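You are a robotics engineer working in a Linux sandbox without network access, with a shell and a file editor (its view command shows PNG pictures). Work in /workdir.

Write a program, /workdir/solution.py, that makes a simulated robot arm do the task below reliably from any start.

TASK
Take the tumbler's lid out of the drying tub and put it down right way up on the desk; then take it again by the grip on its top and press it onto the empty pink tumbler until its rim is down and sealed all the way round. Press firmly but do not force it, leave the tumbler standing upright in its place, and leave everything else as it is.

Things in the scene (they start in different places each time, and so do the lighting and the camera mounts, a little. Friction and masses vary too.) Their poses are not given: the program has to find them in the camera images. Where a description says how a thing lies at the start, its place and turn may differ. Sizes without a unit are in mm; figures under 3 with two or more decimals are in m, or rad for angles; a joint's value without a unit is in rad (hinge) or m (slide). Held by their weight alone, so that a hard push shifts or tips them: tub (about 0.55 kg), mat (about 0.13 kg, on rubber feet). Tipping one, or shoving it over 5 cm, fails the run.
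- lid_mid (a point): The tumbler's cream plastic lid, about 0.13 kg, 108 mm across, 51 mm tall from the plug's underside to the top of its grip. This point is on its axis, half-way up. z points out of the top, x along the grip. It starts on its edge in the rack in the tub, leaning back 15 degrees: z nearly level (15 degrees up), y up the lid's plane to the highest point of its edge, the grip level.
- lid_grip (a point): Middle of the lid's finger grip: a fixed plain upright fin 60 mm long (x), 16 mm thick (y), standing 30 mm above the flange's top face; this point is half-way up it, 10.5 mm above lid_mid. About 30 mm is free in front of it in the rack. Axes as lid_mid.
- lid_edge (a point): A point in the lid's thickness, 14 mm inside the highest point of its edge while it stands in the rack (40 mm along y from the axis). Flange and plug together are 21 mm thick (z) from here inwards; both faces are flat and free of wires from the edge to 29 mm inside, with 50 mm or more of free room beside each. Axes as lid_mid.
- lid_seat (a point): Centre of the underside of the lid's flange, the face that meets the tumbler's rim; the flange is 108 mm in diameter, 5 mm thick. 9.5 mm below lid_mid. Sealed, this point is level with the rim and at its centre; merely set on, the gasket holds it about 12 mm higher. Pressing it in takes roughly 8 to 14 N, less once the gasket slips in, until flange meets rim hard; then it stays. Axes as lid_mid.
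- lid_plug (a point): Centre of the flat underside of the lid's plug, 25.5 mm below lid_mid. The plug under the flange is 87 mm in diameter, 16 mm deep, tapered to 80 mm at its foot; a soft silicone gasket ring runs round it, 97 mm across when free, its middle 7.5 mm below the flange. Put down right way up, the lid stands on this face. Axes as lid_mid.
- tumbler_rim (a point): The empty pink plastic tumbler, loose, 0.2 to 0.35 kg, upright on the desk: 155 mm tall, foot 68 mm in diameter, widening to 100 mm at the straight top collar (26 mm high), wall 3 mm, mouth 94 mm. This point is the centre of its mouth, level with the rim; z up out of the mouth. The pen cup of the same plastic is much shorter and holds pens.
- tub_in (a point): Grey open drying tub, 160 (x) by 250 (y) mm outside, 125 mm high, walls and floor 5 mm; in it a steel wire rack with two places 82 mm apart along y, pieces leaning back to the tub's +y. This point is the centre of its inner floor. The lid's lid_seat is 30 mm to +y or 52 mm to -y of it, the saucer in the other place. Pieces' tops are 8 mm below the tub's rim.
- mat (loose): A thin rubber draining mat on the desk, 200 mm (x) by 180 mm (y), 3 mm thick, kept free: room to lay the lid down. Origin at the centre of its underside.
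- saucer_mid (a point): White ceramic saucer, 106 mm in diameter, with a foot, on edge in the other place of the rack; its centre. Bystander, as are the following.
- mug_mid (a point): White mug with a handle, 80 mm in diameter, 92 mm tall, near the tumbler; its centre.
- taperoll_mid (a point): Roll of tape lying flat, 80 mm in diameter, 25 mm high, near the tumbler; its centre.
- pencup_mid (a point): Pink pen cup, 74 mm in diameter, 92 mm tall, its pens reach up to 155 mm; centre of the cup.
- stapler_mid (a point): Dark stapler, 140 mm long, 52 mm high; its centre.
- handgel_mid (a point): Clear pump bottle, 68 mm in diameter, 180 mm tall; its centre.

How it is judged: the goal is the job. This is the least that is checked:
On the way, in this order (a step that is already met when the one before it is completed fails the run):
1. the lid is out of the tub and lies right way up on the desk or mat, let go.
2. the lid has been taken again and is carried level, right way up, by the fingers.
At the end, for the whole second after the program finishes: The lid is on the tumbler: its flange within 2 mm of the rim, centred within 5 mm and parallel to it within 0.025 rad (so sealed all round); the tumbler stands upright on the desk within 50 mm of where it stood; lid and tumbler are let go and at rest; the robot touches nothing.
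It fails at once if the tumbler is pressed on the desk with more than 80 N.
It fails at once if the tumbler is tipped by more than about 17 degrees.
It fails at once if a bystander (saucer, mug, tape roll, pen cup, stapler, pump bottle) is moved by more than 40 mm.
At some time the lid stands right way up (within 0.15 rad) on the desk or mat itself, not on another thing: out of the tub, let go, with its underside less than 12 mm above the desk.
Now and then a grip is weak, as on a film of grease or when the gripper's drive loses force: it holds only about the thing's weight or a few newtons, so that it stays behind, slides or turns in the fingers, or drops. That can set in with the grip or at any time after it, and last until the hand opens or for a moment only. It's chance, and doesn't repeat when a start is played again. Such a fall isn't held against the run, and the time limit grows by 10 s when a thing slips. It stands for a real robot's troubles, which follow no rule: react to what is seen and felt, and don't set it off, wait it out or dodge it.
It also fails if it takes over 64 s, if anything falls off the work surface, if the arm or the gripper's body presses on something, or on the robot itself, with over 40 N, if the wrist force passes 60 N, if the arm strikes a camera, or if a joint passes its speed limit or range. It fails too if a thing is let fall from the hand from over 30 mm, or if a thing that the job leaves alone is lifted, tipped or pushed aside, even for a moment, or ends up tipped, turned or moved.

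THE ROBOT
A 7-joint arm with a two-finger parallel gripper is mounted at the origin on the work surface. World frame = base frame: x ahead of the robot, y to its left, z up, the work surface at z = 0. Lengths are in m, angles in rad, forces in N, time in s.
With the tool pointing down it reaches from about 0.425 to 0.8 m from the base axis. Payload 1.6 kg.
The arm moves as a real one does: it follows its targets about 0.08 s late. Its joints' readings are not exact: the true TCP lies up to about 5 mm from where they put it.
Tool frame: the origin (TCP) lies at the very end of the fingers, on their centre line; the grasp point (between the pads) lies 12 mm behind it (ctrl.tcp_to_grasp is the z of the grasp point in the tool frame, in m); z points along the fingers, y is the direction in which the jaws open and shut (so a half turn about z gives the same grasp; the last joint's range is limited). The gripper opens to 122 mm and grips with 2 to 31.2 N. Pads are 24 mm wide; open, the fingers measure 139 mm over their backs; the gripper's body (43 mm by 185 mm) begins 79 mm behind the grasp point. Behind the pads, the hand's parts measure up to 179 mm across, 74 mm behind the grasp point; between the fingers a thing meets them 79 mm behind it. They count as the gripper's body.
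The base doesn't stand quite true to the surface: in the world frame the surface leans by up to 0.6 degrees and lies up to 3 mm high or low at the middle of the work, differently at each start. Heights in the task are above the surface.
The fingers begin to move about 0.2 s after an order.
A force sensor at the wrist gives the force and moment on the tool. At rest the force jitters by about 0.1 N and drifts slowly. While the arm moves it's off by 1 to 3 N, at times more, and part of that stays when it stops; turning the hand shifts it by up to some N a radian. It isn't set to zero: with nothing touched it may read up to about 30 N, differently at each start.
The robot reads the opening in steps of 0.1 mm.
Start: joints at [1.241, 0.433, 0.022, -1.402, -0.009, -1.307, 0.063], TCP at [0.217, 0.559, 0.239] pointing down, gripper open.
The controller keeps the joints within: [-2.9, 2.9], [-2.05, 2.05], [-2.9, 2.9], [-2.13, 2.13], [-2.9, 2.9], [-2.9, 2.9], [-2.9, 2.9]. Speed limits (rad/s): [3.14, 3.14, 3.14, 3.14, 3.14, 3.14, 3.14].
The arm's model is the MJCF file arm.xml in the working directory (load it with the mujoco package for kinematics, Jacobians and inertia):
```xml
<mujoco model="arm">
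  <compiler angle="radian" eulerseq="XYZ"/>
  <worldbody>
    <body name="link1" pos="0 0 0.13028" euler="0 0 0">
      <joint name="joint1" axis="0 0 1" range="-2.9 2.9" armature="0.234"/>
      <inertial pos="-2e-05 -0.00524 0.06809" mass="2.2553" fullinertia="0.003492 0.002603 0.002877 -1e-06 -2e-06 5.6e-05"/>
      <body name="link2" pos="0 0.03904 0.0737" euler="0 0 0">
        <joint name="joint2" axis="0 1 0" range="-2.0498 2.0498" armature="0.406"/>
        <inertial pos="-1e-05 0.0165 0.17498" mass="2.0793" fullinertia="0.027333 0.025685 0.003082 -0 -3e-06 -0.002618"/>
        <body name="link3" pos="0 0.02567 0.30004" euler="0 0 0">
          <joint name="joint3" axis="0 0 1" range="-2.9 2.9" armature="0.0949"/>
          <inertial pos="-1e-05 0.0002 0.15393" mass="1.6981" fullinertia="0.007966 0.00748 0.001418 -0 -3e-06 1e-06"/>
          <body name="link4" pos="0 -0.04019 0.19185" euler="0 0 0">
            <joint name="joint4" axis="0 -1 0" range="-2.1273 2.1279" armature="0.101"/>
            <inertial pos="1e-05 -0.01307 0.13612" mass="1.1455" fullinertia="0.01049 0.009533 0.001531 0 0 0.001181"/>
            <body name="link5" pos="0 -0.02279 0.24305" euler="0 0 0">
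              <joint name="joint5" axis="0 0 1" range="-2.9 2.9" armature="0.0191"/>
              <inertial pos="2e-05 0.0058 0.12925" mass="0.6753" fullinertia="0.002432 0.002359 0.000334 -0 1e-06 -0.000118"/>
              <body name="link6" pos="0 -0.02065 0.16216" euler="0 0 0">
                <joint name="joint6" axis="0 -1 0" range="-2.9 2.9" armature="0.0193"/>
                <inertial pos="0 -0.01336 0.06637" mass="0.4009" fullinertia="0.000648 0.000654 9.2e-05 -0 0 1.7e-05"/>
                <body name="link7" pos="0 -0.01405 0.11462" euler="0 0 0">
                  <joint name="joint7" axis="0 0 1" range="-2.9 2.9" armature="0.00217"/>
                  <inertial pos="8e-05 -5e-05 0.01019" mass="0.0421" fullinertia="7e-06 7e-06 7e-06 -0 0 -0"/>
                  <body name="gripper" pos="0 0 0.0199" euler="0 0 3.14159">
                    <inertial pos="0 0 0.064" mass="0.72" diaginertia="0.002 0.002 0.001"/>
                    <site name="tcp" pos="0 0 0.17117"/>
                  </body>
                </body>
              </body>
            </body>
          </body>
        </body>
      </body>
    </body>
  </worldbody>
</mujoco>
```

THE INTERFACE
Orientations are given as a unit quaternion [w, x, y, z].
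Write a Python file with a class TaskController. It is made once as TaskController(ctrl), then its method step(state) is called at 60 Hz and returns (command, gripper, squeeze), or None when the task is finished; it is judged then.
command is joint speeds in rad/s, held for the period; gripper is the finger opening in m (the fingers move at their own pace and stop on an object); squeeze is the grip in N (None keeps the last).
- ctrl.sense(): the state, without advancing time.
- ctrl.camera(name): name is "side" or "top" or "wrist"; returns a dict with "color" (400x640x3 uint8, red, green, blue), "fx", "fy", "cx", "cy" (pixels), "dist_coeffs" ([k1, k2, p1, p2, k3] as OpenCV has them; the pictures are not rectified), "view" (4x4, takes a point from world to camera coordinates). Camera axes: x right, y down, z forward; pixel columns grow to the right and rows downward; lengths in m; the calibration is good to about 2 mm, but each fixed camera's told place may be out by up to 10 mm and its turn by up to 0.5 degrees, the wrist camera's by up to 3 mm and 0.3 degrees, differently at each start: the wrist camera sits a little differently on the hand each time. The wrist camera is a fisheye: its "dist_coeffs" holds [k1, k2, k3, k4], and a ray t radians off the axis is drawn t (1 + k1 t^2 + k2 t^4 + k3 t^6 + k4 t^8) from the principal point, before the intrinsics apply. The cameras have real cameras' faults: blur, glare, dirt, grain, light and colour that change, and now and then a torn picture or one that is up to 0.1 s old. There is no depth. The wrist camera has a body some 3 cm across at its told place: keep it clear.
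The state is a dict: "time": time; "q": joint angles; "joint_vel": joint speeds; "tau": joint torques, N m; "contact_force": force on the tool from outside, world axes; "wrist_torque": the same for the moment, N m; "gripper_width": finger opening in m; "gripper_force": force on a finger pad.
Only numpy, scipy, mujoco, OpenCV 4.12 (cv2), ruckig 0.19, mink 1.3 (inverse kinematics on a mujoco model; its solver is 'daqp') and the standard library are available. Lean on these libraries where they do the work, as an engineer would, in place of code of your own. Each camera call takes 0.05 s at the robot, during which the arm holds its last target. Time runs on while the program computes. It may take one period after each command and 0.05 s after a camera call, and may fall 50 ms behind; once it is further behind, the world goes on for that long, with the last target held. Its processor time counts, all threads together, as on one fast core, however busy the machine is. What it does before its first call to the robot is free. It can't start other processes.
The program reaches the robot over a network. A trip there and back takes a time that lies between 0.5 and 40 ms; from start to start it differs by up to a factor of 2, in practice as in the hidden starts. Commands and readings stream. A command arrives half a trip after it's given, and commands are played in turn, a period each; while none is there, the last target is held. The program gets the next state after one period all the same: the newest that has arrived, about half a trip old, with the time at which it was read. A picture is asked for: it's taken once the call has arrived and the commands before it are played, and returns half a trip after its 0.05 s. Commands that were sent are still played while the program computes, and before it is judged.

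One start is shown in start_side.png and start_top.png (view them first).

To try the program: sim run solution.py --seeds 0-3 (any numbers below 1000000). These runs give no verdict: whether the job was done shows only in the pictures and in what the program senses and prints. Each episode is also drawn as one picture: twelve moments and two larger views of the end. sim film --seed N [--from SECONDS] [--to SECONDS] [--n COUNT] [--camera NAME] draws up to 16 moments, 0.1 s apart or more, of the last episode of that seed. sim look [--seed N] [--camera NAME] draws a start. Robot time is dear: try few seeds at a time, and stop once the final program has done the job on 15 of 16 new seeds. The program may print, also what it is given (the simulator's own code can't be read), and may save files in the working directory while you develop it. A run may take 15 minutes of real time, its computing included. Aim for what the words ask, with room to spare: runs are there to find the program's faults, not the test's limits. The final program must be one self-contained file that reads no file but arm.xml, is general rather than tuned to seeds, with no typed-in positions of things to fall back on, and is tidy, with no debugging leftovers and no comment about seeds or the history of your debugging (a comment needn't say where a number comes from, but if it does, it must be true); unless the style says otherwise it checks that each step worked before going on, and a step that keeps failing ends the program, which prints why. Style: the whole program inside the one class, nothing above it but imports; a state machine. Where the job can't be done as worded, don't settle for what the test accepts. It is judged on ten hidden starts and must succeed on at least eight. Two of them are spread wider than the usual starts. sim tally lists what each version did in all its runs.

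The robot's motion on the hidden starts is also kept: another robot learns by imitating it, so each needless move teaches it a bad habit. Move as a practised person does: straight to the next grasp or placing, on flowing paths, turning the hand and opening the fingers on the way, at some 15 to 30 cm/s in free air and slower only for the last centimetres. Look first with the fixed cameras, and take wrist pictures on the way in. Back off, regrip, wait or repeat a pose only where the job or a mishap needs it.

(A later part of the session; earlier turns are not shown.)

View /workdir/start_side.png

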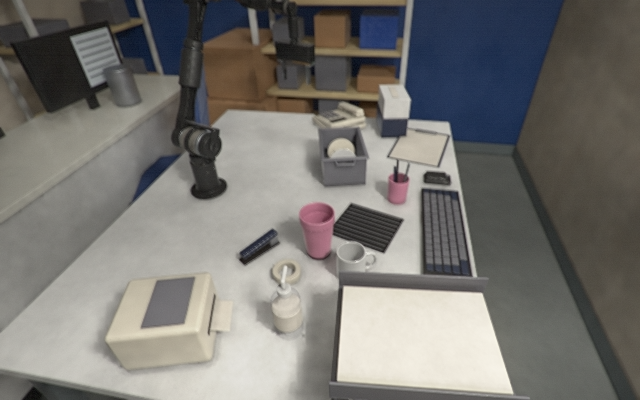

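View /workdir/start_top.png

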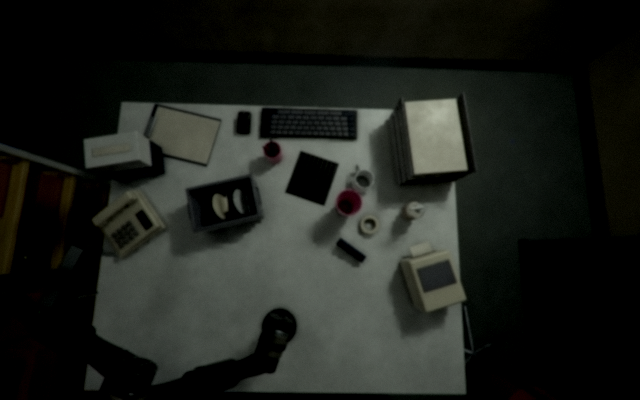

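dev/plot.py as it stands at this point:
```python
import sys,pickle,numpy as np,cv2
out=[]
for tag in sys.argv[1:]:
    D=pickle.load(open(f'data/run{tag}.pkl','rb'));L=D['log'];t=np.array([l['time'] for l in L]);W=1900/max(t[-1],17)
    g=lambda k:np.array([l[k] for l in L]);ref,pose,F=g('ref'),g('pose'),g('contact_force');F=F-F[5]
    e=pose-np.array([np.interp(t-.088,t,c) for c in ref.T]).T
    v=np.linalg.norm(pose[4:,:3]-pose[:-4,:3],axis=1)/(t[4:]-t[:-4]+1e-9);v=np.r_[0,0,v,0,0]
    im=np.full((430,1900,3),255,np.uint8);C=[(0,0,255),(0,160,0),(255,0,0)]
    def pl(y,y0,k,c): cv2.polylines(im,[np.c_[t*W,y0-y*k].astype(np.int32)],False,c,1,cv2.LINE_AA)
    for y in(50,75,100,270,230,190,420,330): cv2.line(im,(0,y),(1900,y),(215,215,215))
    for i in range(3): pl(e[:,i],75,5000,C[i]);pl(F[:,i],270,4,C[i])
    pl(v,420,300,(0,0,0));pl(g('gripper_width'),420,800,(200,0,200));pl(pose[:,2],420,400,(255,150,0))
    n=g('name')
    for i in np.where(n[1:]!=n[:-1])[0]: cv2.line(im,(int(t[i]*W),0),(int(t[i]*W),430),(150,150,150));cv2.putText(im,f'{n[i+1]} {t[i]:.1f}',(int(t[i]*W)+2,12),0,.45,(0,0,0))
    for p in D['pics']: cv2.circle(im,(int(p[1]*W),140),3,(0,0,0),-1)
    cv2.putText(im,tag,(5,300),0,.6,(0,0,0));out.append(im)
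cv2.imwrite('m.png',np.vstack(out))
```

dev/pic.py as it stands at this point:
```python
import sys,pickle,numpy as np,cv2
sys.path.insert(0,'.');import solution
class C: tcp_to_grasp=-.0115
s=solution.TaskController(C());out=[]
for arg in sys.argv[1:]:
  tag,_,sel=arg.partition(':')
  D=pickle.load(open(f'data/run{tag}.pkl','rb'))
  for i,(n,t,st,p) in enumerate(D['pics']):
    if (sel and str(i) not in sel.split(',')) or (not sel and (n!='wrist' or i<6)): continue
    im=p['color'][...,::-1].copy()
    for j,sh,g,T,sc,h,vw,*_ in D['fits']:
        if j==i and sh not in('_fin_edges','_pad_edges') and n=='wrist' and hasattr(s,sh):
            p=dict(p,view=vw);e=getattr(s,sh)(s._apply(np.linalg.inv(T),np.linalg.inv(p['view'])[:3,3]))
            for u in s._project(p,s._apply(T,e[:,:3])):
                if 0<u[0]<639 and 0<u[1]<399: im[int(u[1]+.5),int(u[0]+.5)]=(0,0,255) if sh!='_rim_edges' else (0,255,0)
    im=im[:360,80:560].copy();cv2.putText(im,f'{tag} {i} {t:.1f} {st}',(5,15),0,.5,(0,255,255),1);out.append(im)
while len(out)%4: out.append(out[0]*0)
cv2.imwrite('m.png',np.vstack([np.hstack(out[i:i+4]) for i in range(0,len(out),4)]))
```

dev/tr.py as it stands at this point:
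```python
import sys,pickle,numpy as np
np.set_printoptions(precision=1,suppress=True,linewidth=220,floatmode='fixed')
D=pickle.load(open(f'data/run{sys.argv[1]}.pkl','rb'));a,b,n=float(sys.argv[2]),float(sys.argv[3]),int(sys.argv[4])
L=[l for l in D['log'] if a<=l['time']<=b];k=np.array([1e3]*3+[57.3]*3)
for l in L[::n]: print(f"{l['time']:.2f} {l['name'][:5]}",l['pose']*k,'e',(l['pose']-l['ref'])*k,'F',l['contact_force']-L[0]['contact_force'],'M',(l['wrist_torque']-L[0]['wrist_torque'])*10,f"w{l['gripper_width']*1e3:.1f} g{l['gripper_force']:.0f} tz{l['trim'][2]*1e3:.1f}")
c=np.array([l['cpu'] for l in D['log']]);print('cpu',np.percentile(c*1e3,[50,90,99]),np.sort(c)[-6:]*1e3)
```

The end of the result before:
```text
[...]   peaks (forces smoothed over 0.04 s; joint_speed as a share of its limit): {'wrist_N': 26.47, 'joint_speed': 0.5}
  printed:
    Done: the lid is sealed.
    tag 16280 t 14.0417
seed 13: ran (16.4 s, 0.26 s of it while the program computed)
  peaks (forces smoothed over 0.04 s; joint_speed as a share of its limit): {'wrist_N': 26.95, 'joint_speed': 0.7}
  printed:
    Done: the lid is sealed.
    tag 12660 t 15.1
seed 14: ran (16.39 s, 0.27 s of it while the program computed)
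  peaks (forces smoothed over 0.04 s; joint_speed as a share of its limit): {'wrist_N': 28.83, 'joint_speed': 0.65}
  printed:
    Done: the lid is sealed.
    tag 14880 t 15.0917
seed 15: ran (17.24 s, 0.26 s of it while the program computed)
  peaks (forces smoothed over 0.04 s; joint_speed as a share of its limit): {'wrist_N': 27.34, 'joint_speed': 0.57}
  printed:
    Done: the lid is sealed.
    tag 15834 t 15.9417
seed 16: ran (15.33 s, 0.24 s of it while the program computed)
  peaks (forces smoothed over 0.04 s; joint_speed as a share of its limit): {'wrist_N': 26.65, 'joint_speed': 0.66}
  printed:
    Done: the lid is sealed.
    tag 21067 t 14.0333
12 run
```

```bash
cd /workdir; for t in 14643 22117 12089; do tail -n 8 data/run$t.txt; done; for t in 15271 23502 20223 14650 16280 12660 14880 15834 21067; do echo $t; tail -n 6 data/run$t.txt | grep edges; done; python dev/plot.py 14643 22117 12089 15834; cp m.png m2.png; python dev/pic.py 14643:7,8,9,10 22117:8,9,10,11 12089:8,9,10,11
```

View /workdir/m.png

View /workdir/m2.png

```text
2.59 -> take 
4.04 -> carry 
5.71 -> lay (array([542.3,   6.2,  18.7,   0. ,   0. ,   0. ]), 0.0, 0.02)
   6.78 pic8 _lid_edges 0.45 [542.8   9.2  55.1  -0.7  -1.   -2.7] hand: [-23.3  -0.1 -16.4  89.8   0.   47.5]
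8.12 -> regrasp 
   8.21 pic9 _lid_edges 0.37 [541.4  -0.2  39.   -1.4   0.3  -0.1] hand: [ -7.1   2.5 -58.9  89.3   0.2   7. ]
8.21 -> search 
10.24 -> failed 
5.61 -> lay (array([470. , -35. ,  15.1,   0. ,   0. ,   0. ]), 0.0, 0.02)
   6.67 pic8 _lid_edges 0.54 [471.  -29.6  64.1  -1.   -1.2  -1.8] hand: [-20.8  -0.1 -17.7  89.7   0.   48.5]
8.01 -> regrasp 
   8.09 pic9 _lid_edges 0.59 [467.1 -29.7  21.8  -1.    0.2   0.1] hand: [-16.4   4.3 -70.9  90.4  -0.6   7.1]
9.06 -> bring 
   9.14 pic10 _lid_edges 0.61 [467.  -29.1  20.5  -1.4   0.1  -0. ] hand: [ -0.3  -0.4 -20.7  89.5   0.    0. ]
9.51 -> search 
11.47 -> failed 
5.71 -> lay (array([ 500. , -105. ,   16.7,    0. ,    0. ,    0. ]), 0.0, 0.02)
   6.78 pic8 _lid_edges 0.65 [ 502.2 -101.    54.8   -1.1   -2.2   -2.9] hand: [-21.2   0.2 -14.9  89.1  -0.5  47.4]
8.11 -> regrasp 
   8.19 pic9 _lid_edges 0.63 [499.2 -98.9  23.7  -1.5   0.1  -0.5] hand: [-16.1   6.2 -73.1  90.2  -0.6   6.4]
9.16 -> bring 
   9.24 pic10 _lid_edges 0.65 [499.2 -98.4  21.7  -1.9   0.1   0. ] hand: [  0.3  -0.1 -20.6  89.4  -0.    0. ]
9.61 -> search 
11.57 -> failed 
15271
   10.84 pic12 _rim_edges 0.48 [ 520.8 -309.2  152.1    0.     0.     0. ] hand: 
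   10.88 pic12 _lid_edges 0.54 [ 534.2 -249.2  196.5  -25.3    1.    -1.4] hand: [  3.   -0.4 -20.7  88.7   0.2  -0.1]
   14.62 pic13 _lid_edges 0.44 [ 521.9 -308.9  153.3  -22.2    0.3   -0.7] hand: [  0.7   4.  -86.5  88.2   0.1  -0.5]
23502
   11.10 pic12 _rim_edges 0.50 [ 664.3 -247.8  154.9    0.     0.     0. ] hand: 
   11.13 pic12 _lid_edges 0.50 [ 614.2 -197.7  198.9   41.4    0.2    0.6] hand: [  3.1   0.5 -20.6  89.1   0.2   0.3]
   14.37 pic13 _lid_edges 0.41 [ 664.7 -247.5  153.8   46.     1.8    2.5] hand: [  3.7   2.8 -85.2  90.1   1.7   2.1]
20223
   10.52 pic12 _rim_edges 0.49 [ 571.2 -318.4  153.5    0.     0.     0. ] hand: 
   10.55 pic12 _lid_edges 0.46 [ 558.1 -247.5  203.6    9.7   -0.    -0.9] hand: [ -0.7   0.  -21.9  89.3   0.   -0.2]
   14.10 pic13 _lid_edges 0.40 [ 571.9 -317.2  153.6    9.9    0.6   -0.6] hand: [ -4.9   4.7 -87.4  89.4   0.6  -0.5]
14650
   11.42 pic12 _rim_edges 0.53 [ 606.  -212.8  152.2    0.     0.     0. ] hand: 
   11.45 pic12 _lid_edges 0.49 [ 561.2 -148.7  201.5   32.4   -0.    -0.5] hand: [ -2.2   0.3 -20.8  90.   -0.1   0.1]
   14.68 pic13 _lid_edges 0.47 [ 606.9 -212.6  153.3   38.5   -0.2   -0.5] hand: [ -5.5   7.1 -84.9  90.3   0.   -0.5]
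16280
   10.68 pic12 _rim_edges 0.50 [ 634.6 -151.2  157.8    0.     0.     0. ] hand: 
   10.71 pic12 _lid_edges 0.46 [578.3 -99.1 198.6  41.7  -0.1  -0.3] hand: [ -3.3  -0.2 -20.2  90.1  -0.6   0.2]
   13.94 pic13 _lid_edges 0.48 [ 635.7 -151.   155.8   44.7   -2.     2.3] hand: [ -2.3   2.  -87.2  89.   -1.8   2.2]
12660
   11.25 pic12 _rim_edges 0.49 [ 470.1 -319.5  153.8    0.     0.     0. ] hand: 
   11.28 pic12 _lid_edges 0.50 [ 484.4 -258.6  204.8  -17.8    0.1   -0.6] hand: [  1.9  -0.1 -19.6  88.3   0.1  -0. ]
   15.00 pic13 _lid_edges 0.46 [ 468.8 -318.6  154.9  -18.7    0.9   -0.7] hand: [ -0.1   1.6 -80.7  87.9   0.8  -0.6]
14880
   11.06 pic12 _rim_edges 0.47 [ 535.1 -282.8  157.2    0.     0.     0. ] hand: 
   11.09 pic12 _lid_edges 0.55 [ 541.4 -210.5  198.1   -8.9    0.4   -0.2] hand: [ -2.    0.3 -20.6  89.6   0.    0.2]
   14.99 pic13 _lid_edges 0.56 [ 536.  -282.9  154.2  -10.9    1.1    2.1] hand: [ -3.7   2.6 -87.1  90.8   1.2   2. ]
15834
   11.86 pic14 _rim_edges 0.45 [ 558.3 -311.3  151.2    0.     0.     0. ] hand: 
   11.89 pic14 _lid_edges 0.39 [ 556.4 -245.6  201.    -7.     0.1   -0.6] hand: [ -0.2   0.  -19.4  89.9  -0.1   0.3]
   15.84 pic15 _lid_edges 0.43 [ 559.3 -311.   148.9   -1.9    0.4    3.2] hand: [ -1.6   2.9 -86.9  90.7   0.5   2.9]
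21067
   10.67 pic12 _rim_edges 0.48 [ 521.3 -307.1  158.1    0.     0.     0. ] hand: 
   10.70 pic12 _lid_edges 0.46 [ 517.2 -248.   205.3   -1.6   -0.1   -0.4] hand: [ -2.3  -0.  -20.4  89.9   0.    0.2]
   13.93 pic13 _lid_edges 0.43 [ 521.8 -307.   156.3   -2.7   -0.5    2.4] hand: [ -7.6   4.  -87.8  90.2  -0.5   2.4]
```

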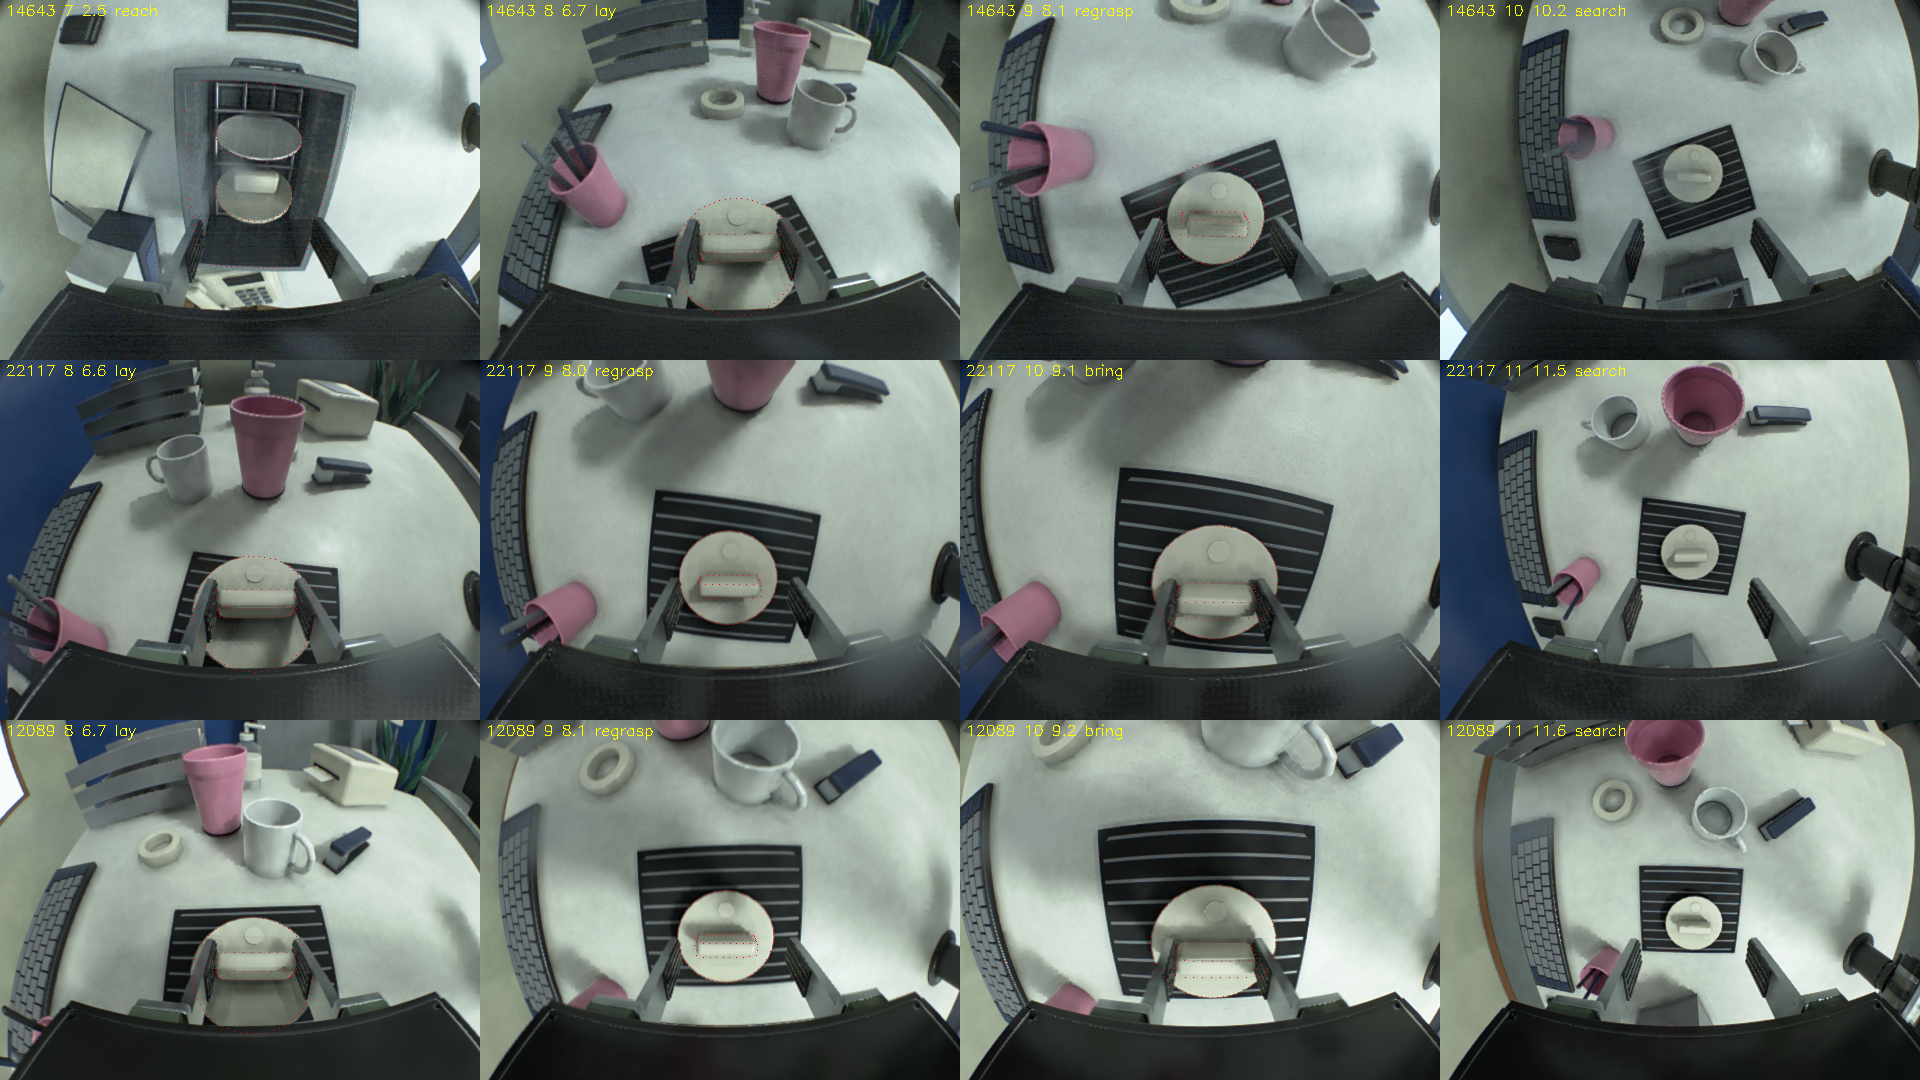

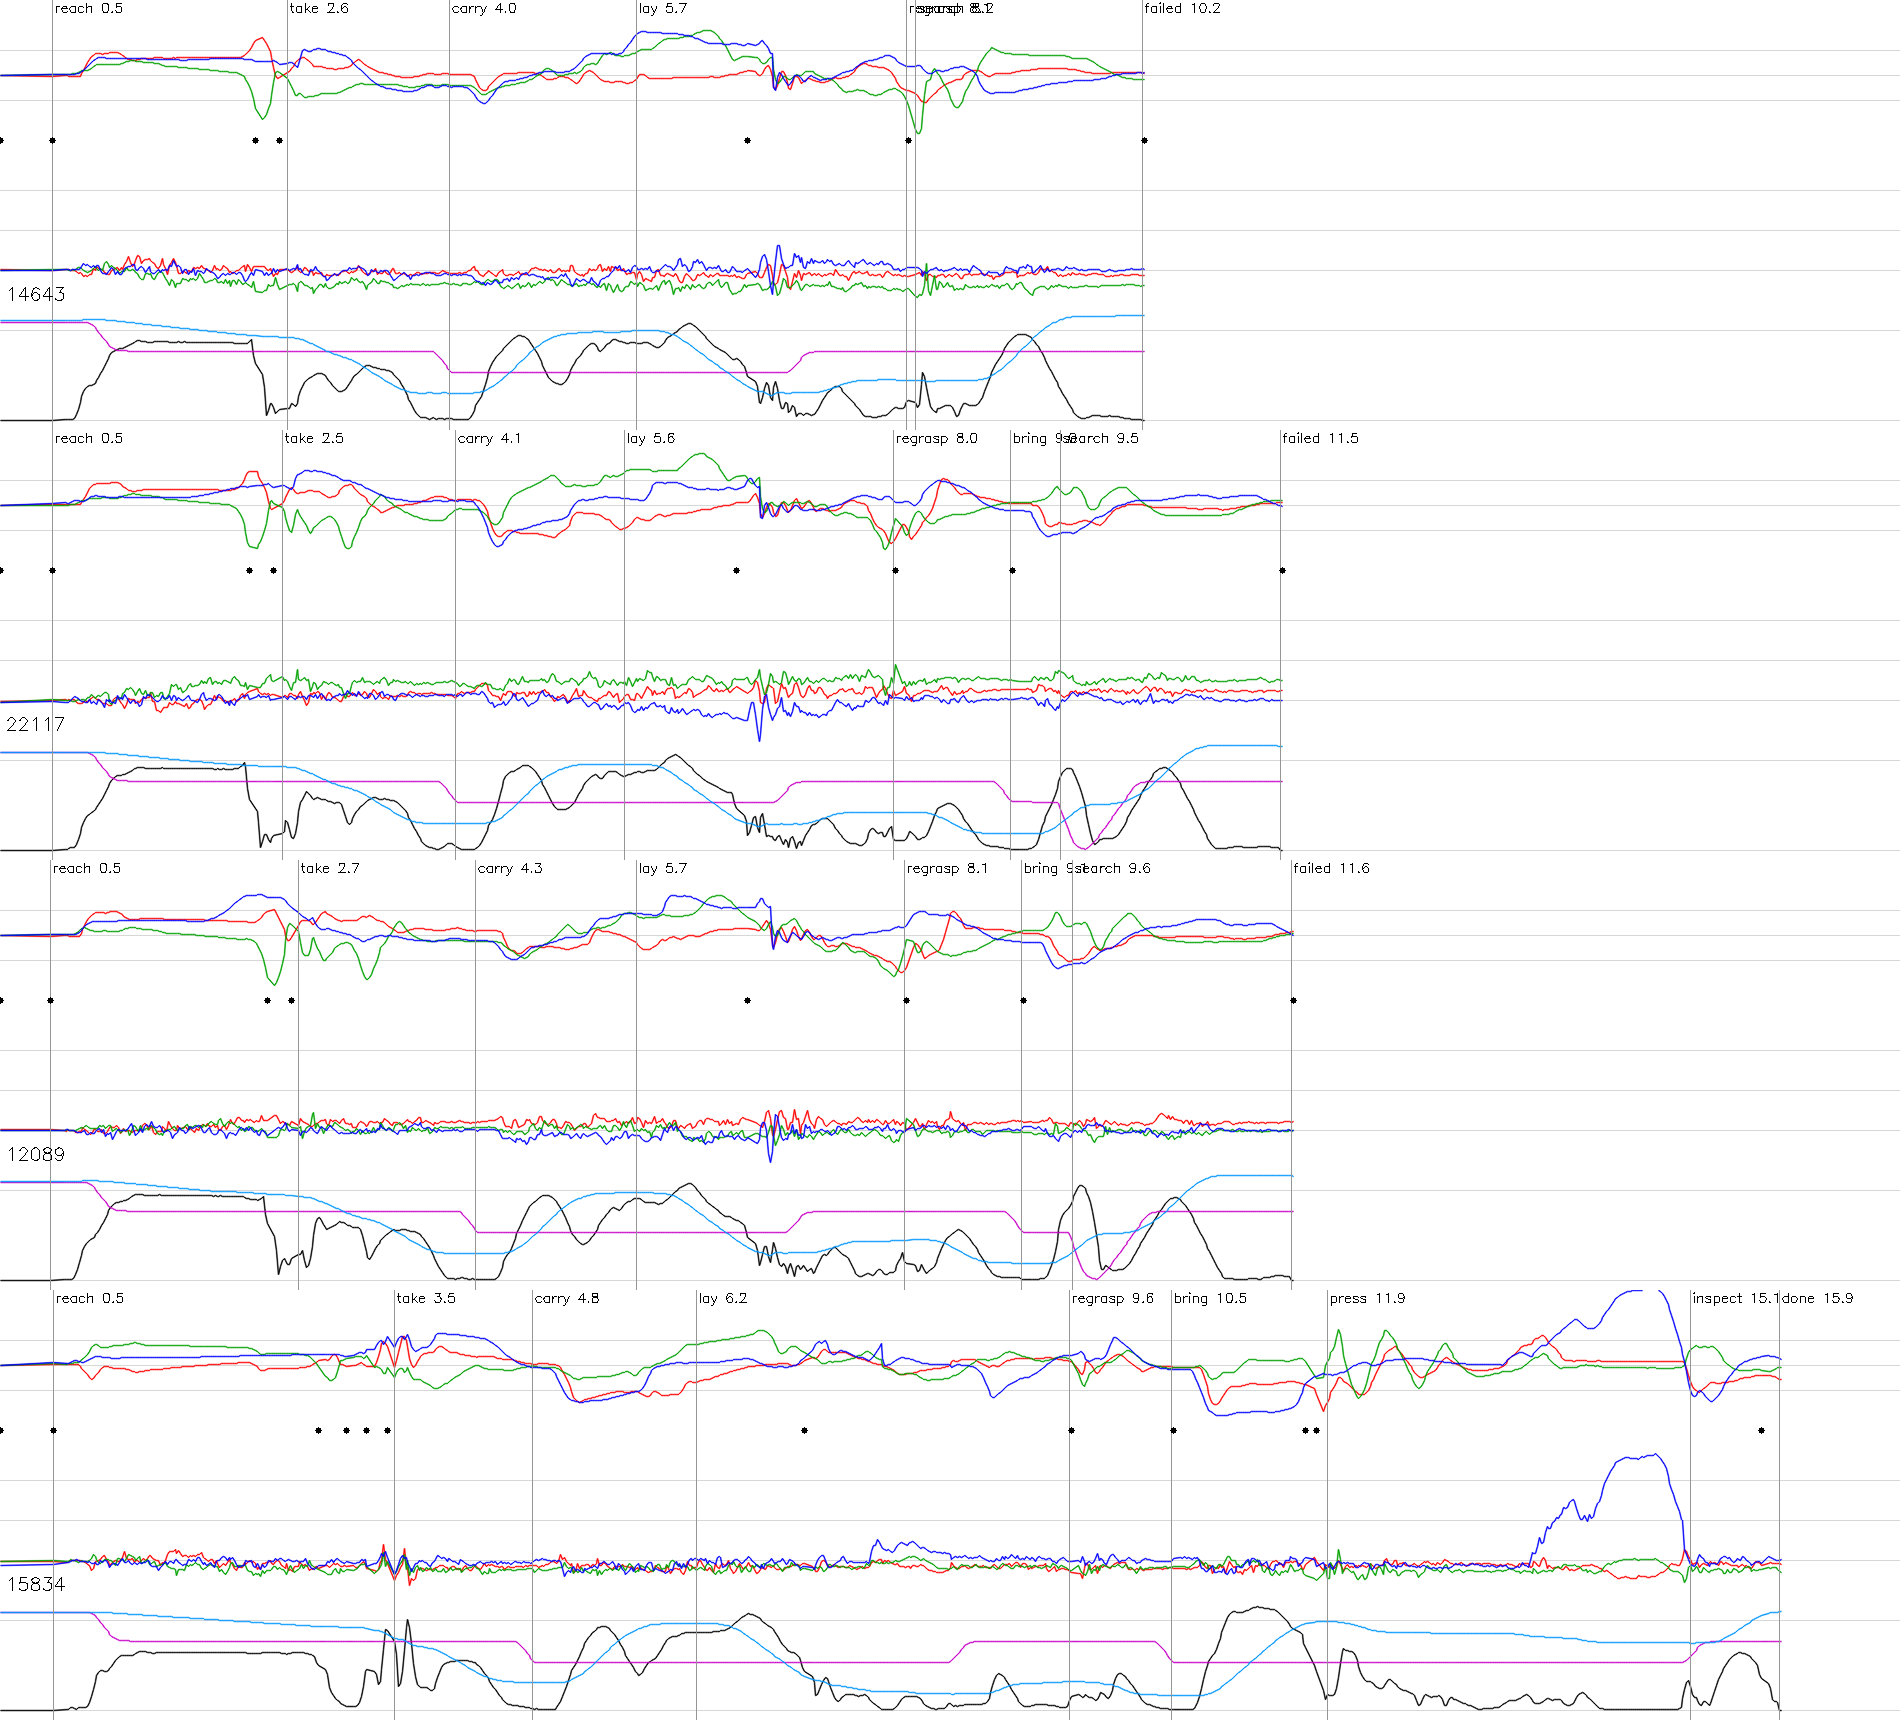

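```bash
cd /workdir; cat > dev/press.py <<'E'
import sys,pickle,numpy as np
np.set_printoptions(precision=1,suppress=True,linewidth=220,floatmode='fixed')
A=[];B=[]
for tag in sys.argv[1:]:
    D=pickle.load(open(f'data/run{tag}.pkl','rb'));L=[l for l in D['log'] if l['name']=='press']
    if not L: continue
    g=lambda k:np.array([l[k] for l in L]);F,M,P,R=g('contact_force'),g('wrist_torque'),g('pose'),g('ref')
    i=np.argmax(F[:,2]-np.median(F[:30,2])>5);F=F-F[i-22:i-8].mean(0);M=M-M[i-22:i-8].mean(0)
    f=[x for x in D['fits'] if x[1]=='_lid_edges' and D['pics'][x[0]][2]=='bring'][-1];held=np.linalg.inv(f[5])@f[3]
    h=(P[:,2]+held[2,3]-D['things']['rim'][2])*1e3;j=np.argmax(F[:,2]*(h<h.min()+.6));s=slice(j-5,j+1)
    Mc=M-np.cross([0,0,-.18],F);cop=np.c_[-Mc[:,1],Mc[:,0]]/np.maximum(F[:,2:],1)*1e3;cop0=np.c_[-M[:,1],M[:,0]]/np.maximum(F[:,2:],1)*1e3
    k=np.argmax(F[:,2]*(h>h[j]+4));e=np.linalg.norm((P-R)[:,:2],axis=1)*1e3
    print(tag,f'touch h{h[i]:.1f} e{e[i]:.1f} | gasket F{F[k,2]:.0f} h{h[k]:.1f} cop',cop[k],f'emax{e[i:j].max():.1f} | end h{h[j]:.1f} F',F[s].mean(0),'cop',cop[s].mean(0),'cop0',cop0[s].mean(0),'tilt',P[j,4:]*57.3)
    A+=[F[i:j,1],-F[i:j,0]];B+=[M[i:j,0],M[i:j,1]]
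A,B=np.concatenate(A),np.concatenate(B);print('lever',A@B/(A@A))
E
python dev/press.py 14310 15160 22567 14784 15271 23502 20223 14650 16280 12660 14880 15834 21067; python dev/tr.py 14880 13.5 14.8 3
```

```text
13.51 press [ 535.4 -284.9  175.0 -101.3   -0.2    0.1] e [ 1.0 -0.2 11.7  0.0 -0.2  0.1] F [0.0 0.0 0.0] M [0.0 0.0 0.0] w59.9 g30 tz-10.7
13.56 press [ 535.4 -284.9  175.0 -101.3   -0.3    0.2] e [ 0.9 -0.2 12.8  0.0 -0.3  0.2] F [-0.6  0.5  2.5] M [ 1.2  2.2 -0.4] w59.9 g30 tz-10.7
13.61 press [ 535.3 -284.9  174.9 -101.3   -0.3    0.2] e [ 0.9 -0.2 13.3  0.0 -0.3  0.2] F [-0.7  1.2  5.1] M [ 2.7  3.5 -0.2] w59.9 g30 tz-10.7
13.66 press [ 535.3 -284.9  174.9 -101.3   -0.4    0.2] e [ 0.9 -0.2 13.7  0.0 -0.4  0.2] F [-1.1  1.1  5.4] M [ 2.7  3.5 -0.4] w59.9 g30 tz-10.7
13.71 press [ 535.6 -285.1  174.9 -101.1   -0.5    0.2] e [ 1.2 -0.4 14.0  0.3 -0.5  0.2] F [-0.6  1.1  6.9] M [ 3.7  4.3 -0.2] w59.9 g30 tz-10.7
13.76 press [ 535.5 -285.1  174.9 -101.1   -0.5    0.2] e [ 1.1 -0.4 14.2  0.3 -0.5  0.2] F [-0.8  1.3  6.2] M [ 3.2  4.0 -0.2] w59.9 g30 tz-10.7
13.81 press [ 535.5 -285.0  174.9 -101.1   -0.5    0.2] e [ 1.1 -0.4 14.4  0.3 -0.5  0.2] F [-0.5  1.3  5.9] M [3.0 4.3 0.0] w59.9 g30 tz-10.7
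13.86 press [ 535.5 -285.1  174.9 -101.1   -0.5    0.2] e [ 1.1 -0.4 14.4  0.3 -0.5  0.2] F [-0.7  1.3  7.4] M [ 3.6  4.6 -0.2] w59.9 g30 tz-10.7
13.91 press [ 535.5 -285.0  174.9 -101.1   -0.5    0.2] e [ 1.1 -0.4 14.0  0.3 -0.5  0.2] F [-0.6  1.4  7.6] M [ 3.5  4.5 -0.1] w59.9 g30 tz-10.7
13.96 press [ 535.5 -285.0  174.9 -101.1   -0.5    0.2] e [ 1.1 -0.4 12.5  0.3 -0.5  0.2] F [-0.6  1.4  7.2] M [ 3.5  4.4 -0.3] w59.9 g30 tz-10.7
14.01 press [ 535.5 -285.0  174.9 -101.1   -0.4    0.2] e [ 1.1 -0.3  9.7  0.3 -0.4  0.2] F [0.2 1.1 6.9] M [ 2.2  2.0 -0.3] w59.9 g30 tz-10.7
14.06 press [ 535.5 -285.0  174.9 -101.1   -0.4    0.2] e [ 1.1 -0.3  6.0  0.3 -0.4  0.2] F [1.3 0.1 3.1] M [-0.1 -1.6 -0.1] w59.9 g30 tz-10.7
14.11 press [ 535.6 -285.0  175.0 -101.1   -0.3    0.1] e [ 1.2 -0.3  2.2  0.3 -0.3  0.1] F [ 2.5 -1.1 -2.6] M [-2.9 -7.2  0.2] w59.9 g30 tz-10.7
14.16 press [ 535.9 -284.9  175.1 -101.1   -0.2   -0.0] e [ 1.4 -0.2 -1.1  0.3 -0.2 -0.0] F [ 2.6 -2.4 -6.2] M [-5.3 -6.9  0.0] w59.9 g30 tz-10.7
14.21 press [ 535.6 -284.9  175.1 -101.1    0.1   -0.0] e [ 1.2 -0.2 -3.5  0.3  0.1 -0.0] F [  4.0  -2.0 -11.6] M [-7.0 -9.9  0.1] w59.9 g30 tz-10.7
14.26 press [ 533.2 -283.2  173.4 -101.8    0.7   -0.5] e [-1.2  1.5 -6.3 -0.4  0.7 -0.5] F [  5.3  -0.0 -18.3] M [-4.4 -8.8 -0.8] w64.1 g1 tz-10.7
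14.31 inspe [ 530.4 -282.7  172.8 -101.1    0.8   -1.0] e [-4.0  2.0 -7.2  0.3  0.8 -1.0] F [  4.0  -1.8 -20.9] M [-4.8 -5.9  0.3] w71.9 g0 tz-10.2
14.36 inspe [ 529.5 -281.9  174.5 -101.3    0.8   -1.2] e [-4.9  2.8 -5.9  0.0  0.8 -1.2] F [  3.4  -1.6 -18.2] M [-4.9 -5.8  0.0] w80.4 g0 tz-9.6
14.41 inspe [ 529.5 -281.3  173.9 -101.4    0.8   -1.2] e [-4.9  3.4 -8.0  0.0  0.8 -1.2] F [  3.6  -2.0 -19.5] M [-5.2 -5.8  0.3] w84.1 g0 tz-8.9
14.46 inspe [ 529.9 -281.1  173.9 -101.4    0.8   -1.2] e [ -4.5   3.5 -11.1  -0.0   0.8  -1.2] F [  3.0  -1.5 -20.4] M [-4.8 -6.0  0.1] w85.2 g0 tz-8.2
14.51 inspe [ 530.6 -281.9  176.6 -101.4    0.7   -1.0] e [ -3.8   2.8 -13.2  -0.1   0.7  -1.0] F [  2.8  -1.4 -20.2] M [-4.7 -6.1  0.1] w85.7 g0 tz-7.8
14.56 inspe [ 531.6 -283.2  181.8 -101.5    0.5   -0.6] e [ -2.8   1.5 -14.6  -0.1   0.5  -0.6] F [  2.8  -2.2 -21.0] M [-4.9 -6.1  0.2] w86.0 g0 tz-7.5
14.61 inspe [ 532.5 -284.4  188.8 -101.6    0.4   -0.4] e [ -1.9   0.3 -15.5  -0.2   0.4  -0.4] F [  3.7  -2.7 -20.2] M [-5.1 -6.3  0.1] w86.0 g0 tz-7.4
14.66 inspe [ 532.4 -284.9  197.2 -101.6    0.4   -0.2] e [ -2.0  -0.2 -15.9  -0.2   0.4  -0.2] F [  3.0  -2.5 -20.0] M [-4.9 -6.0  0.2] w86.0 g0 tz-7.4
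14.71 inspe [ 532.5 -285.4  206.3 -101.6    0.3   -0.1] e [ -1.9  -0.7 -15.5  -0.3   0.3  -0.1] F [  2.4  -2.8 -18.8] M [-5.0 -6.0 -0.0] w86.0 g0 tz-7.4
14.76 inspe [ 532.6 -285.7  215.7 -101.7    0.3   -0.0] e [ -1.8  -1.0 -14.5  -0.3   0.3  -0.0] F [  3.3  -2.4 -19.4] M [-5.0 -6.0  0.3] w86.0 g0 tz-7.4
cpu [0.0 1.2 7.6] [  8.4   9.9  10.3  10.9  12.0 335.4]
Traceback (most recent call last):
  File "/workdir/dev/press.py", line 13, in <module>
    print(tag,f'touch h{h[i]:.1f} e{e[i]:.1f} | gasket F{F[k,2]:.0f} h{h[k]:.1f} cop',cop[k],f'emax{e[i:j].max():.1f} | end h{h[j]:.1f} F',F[s].mean(0),'cop',cop[s].mean(0),'cop0',cop0[s].mean(0),'tilt',P[j,4:]*57.3)
                                                                                                    ~~~~~~~~~~^^
ValueError: zero-size array to reduction operation maximum which has no identity
```

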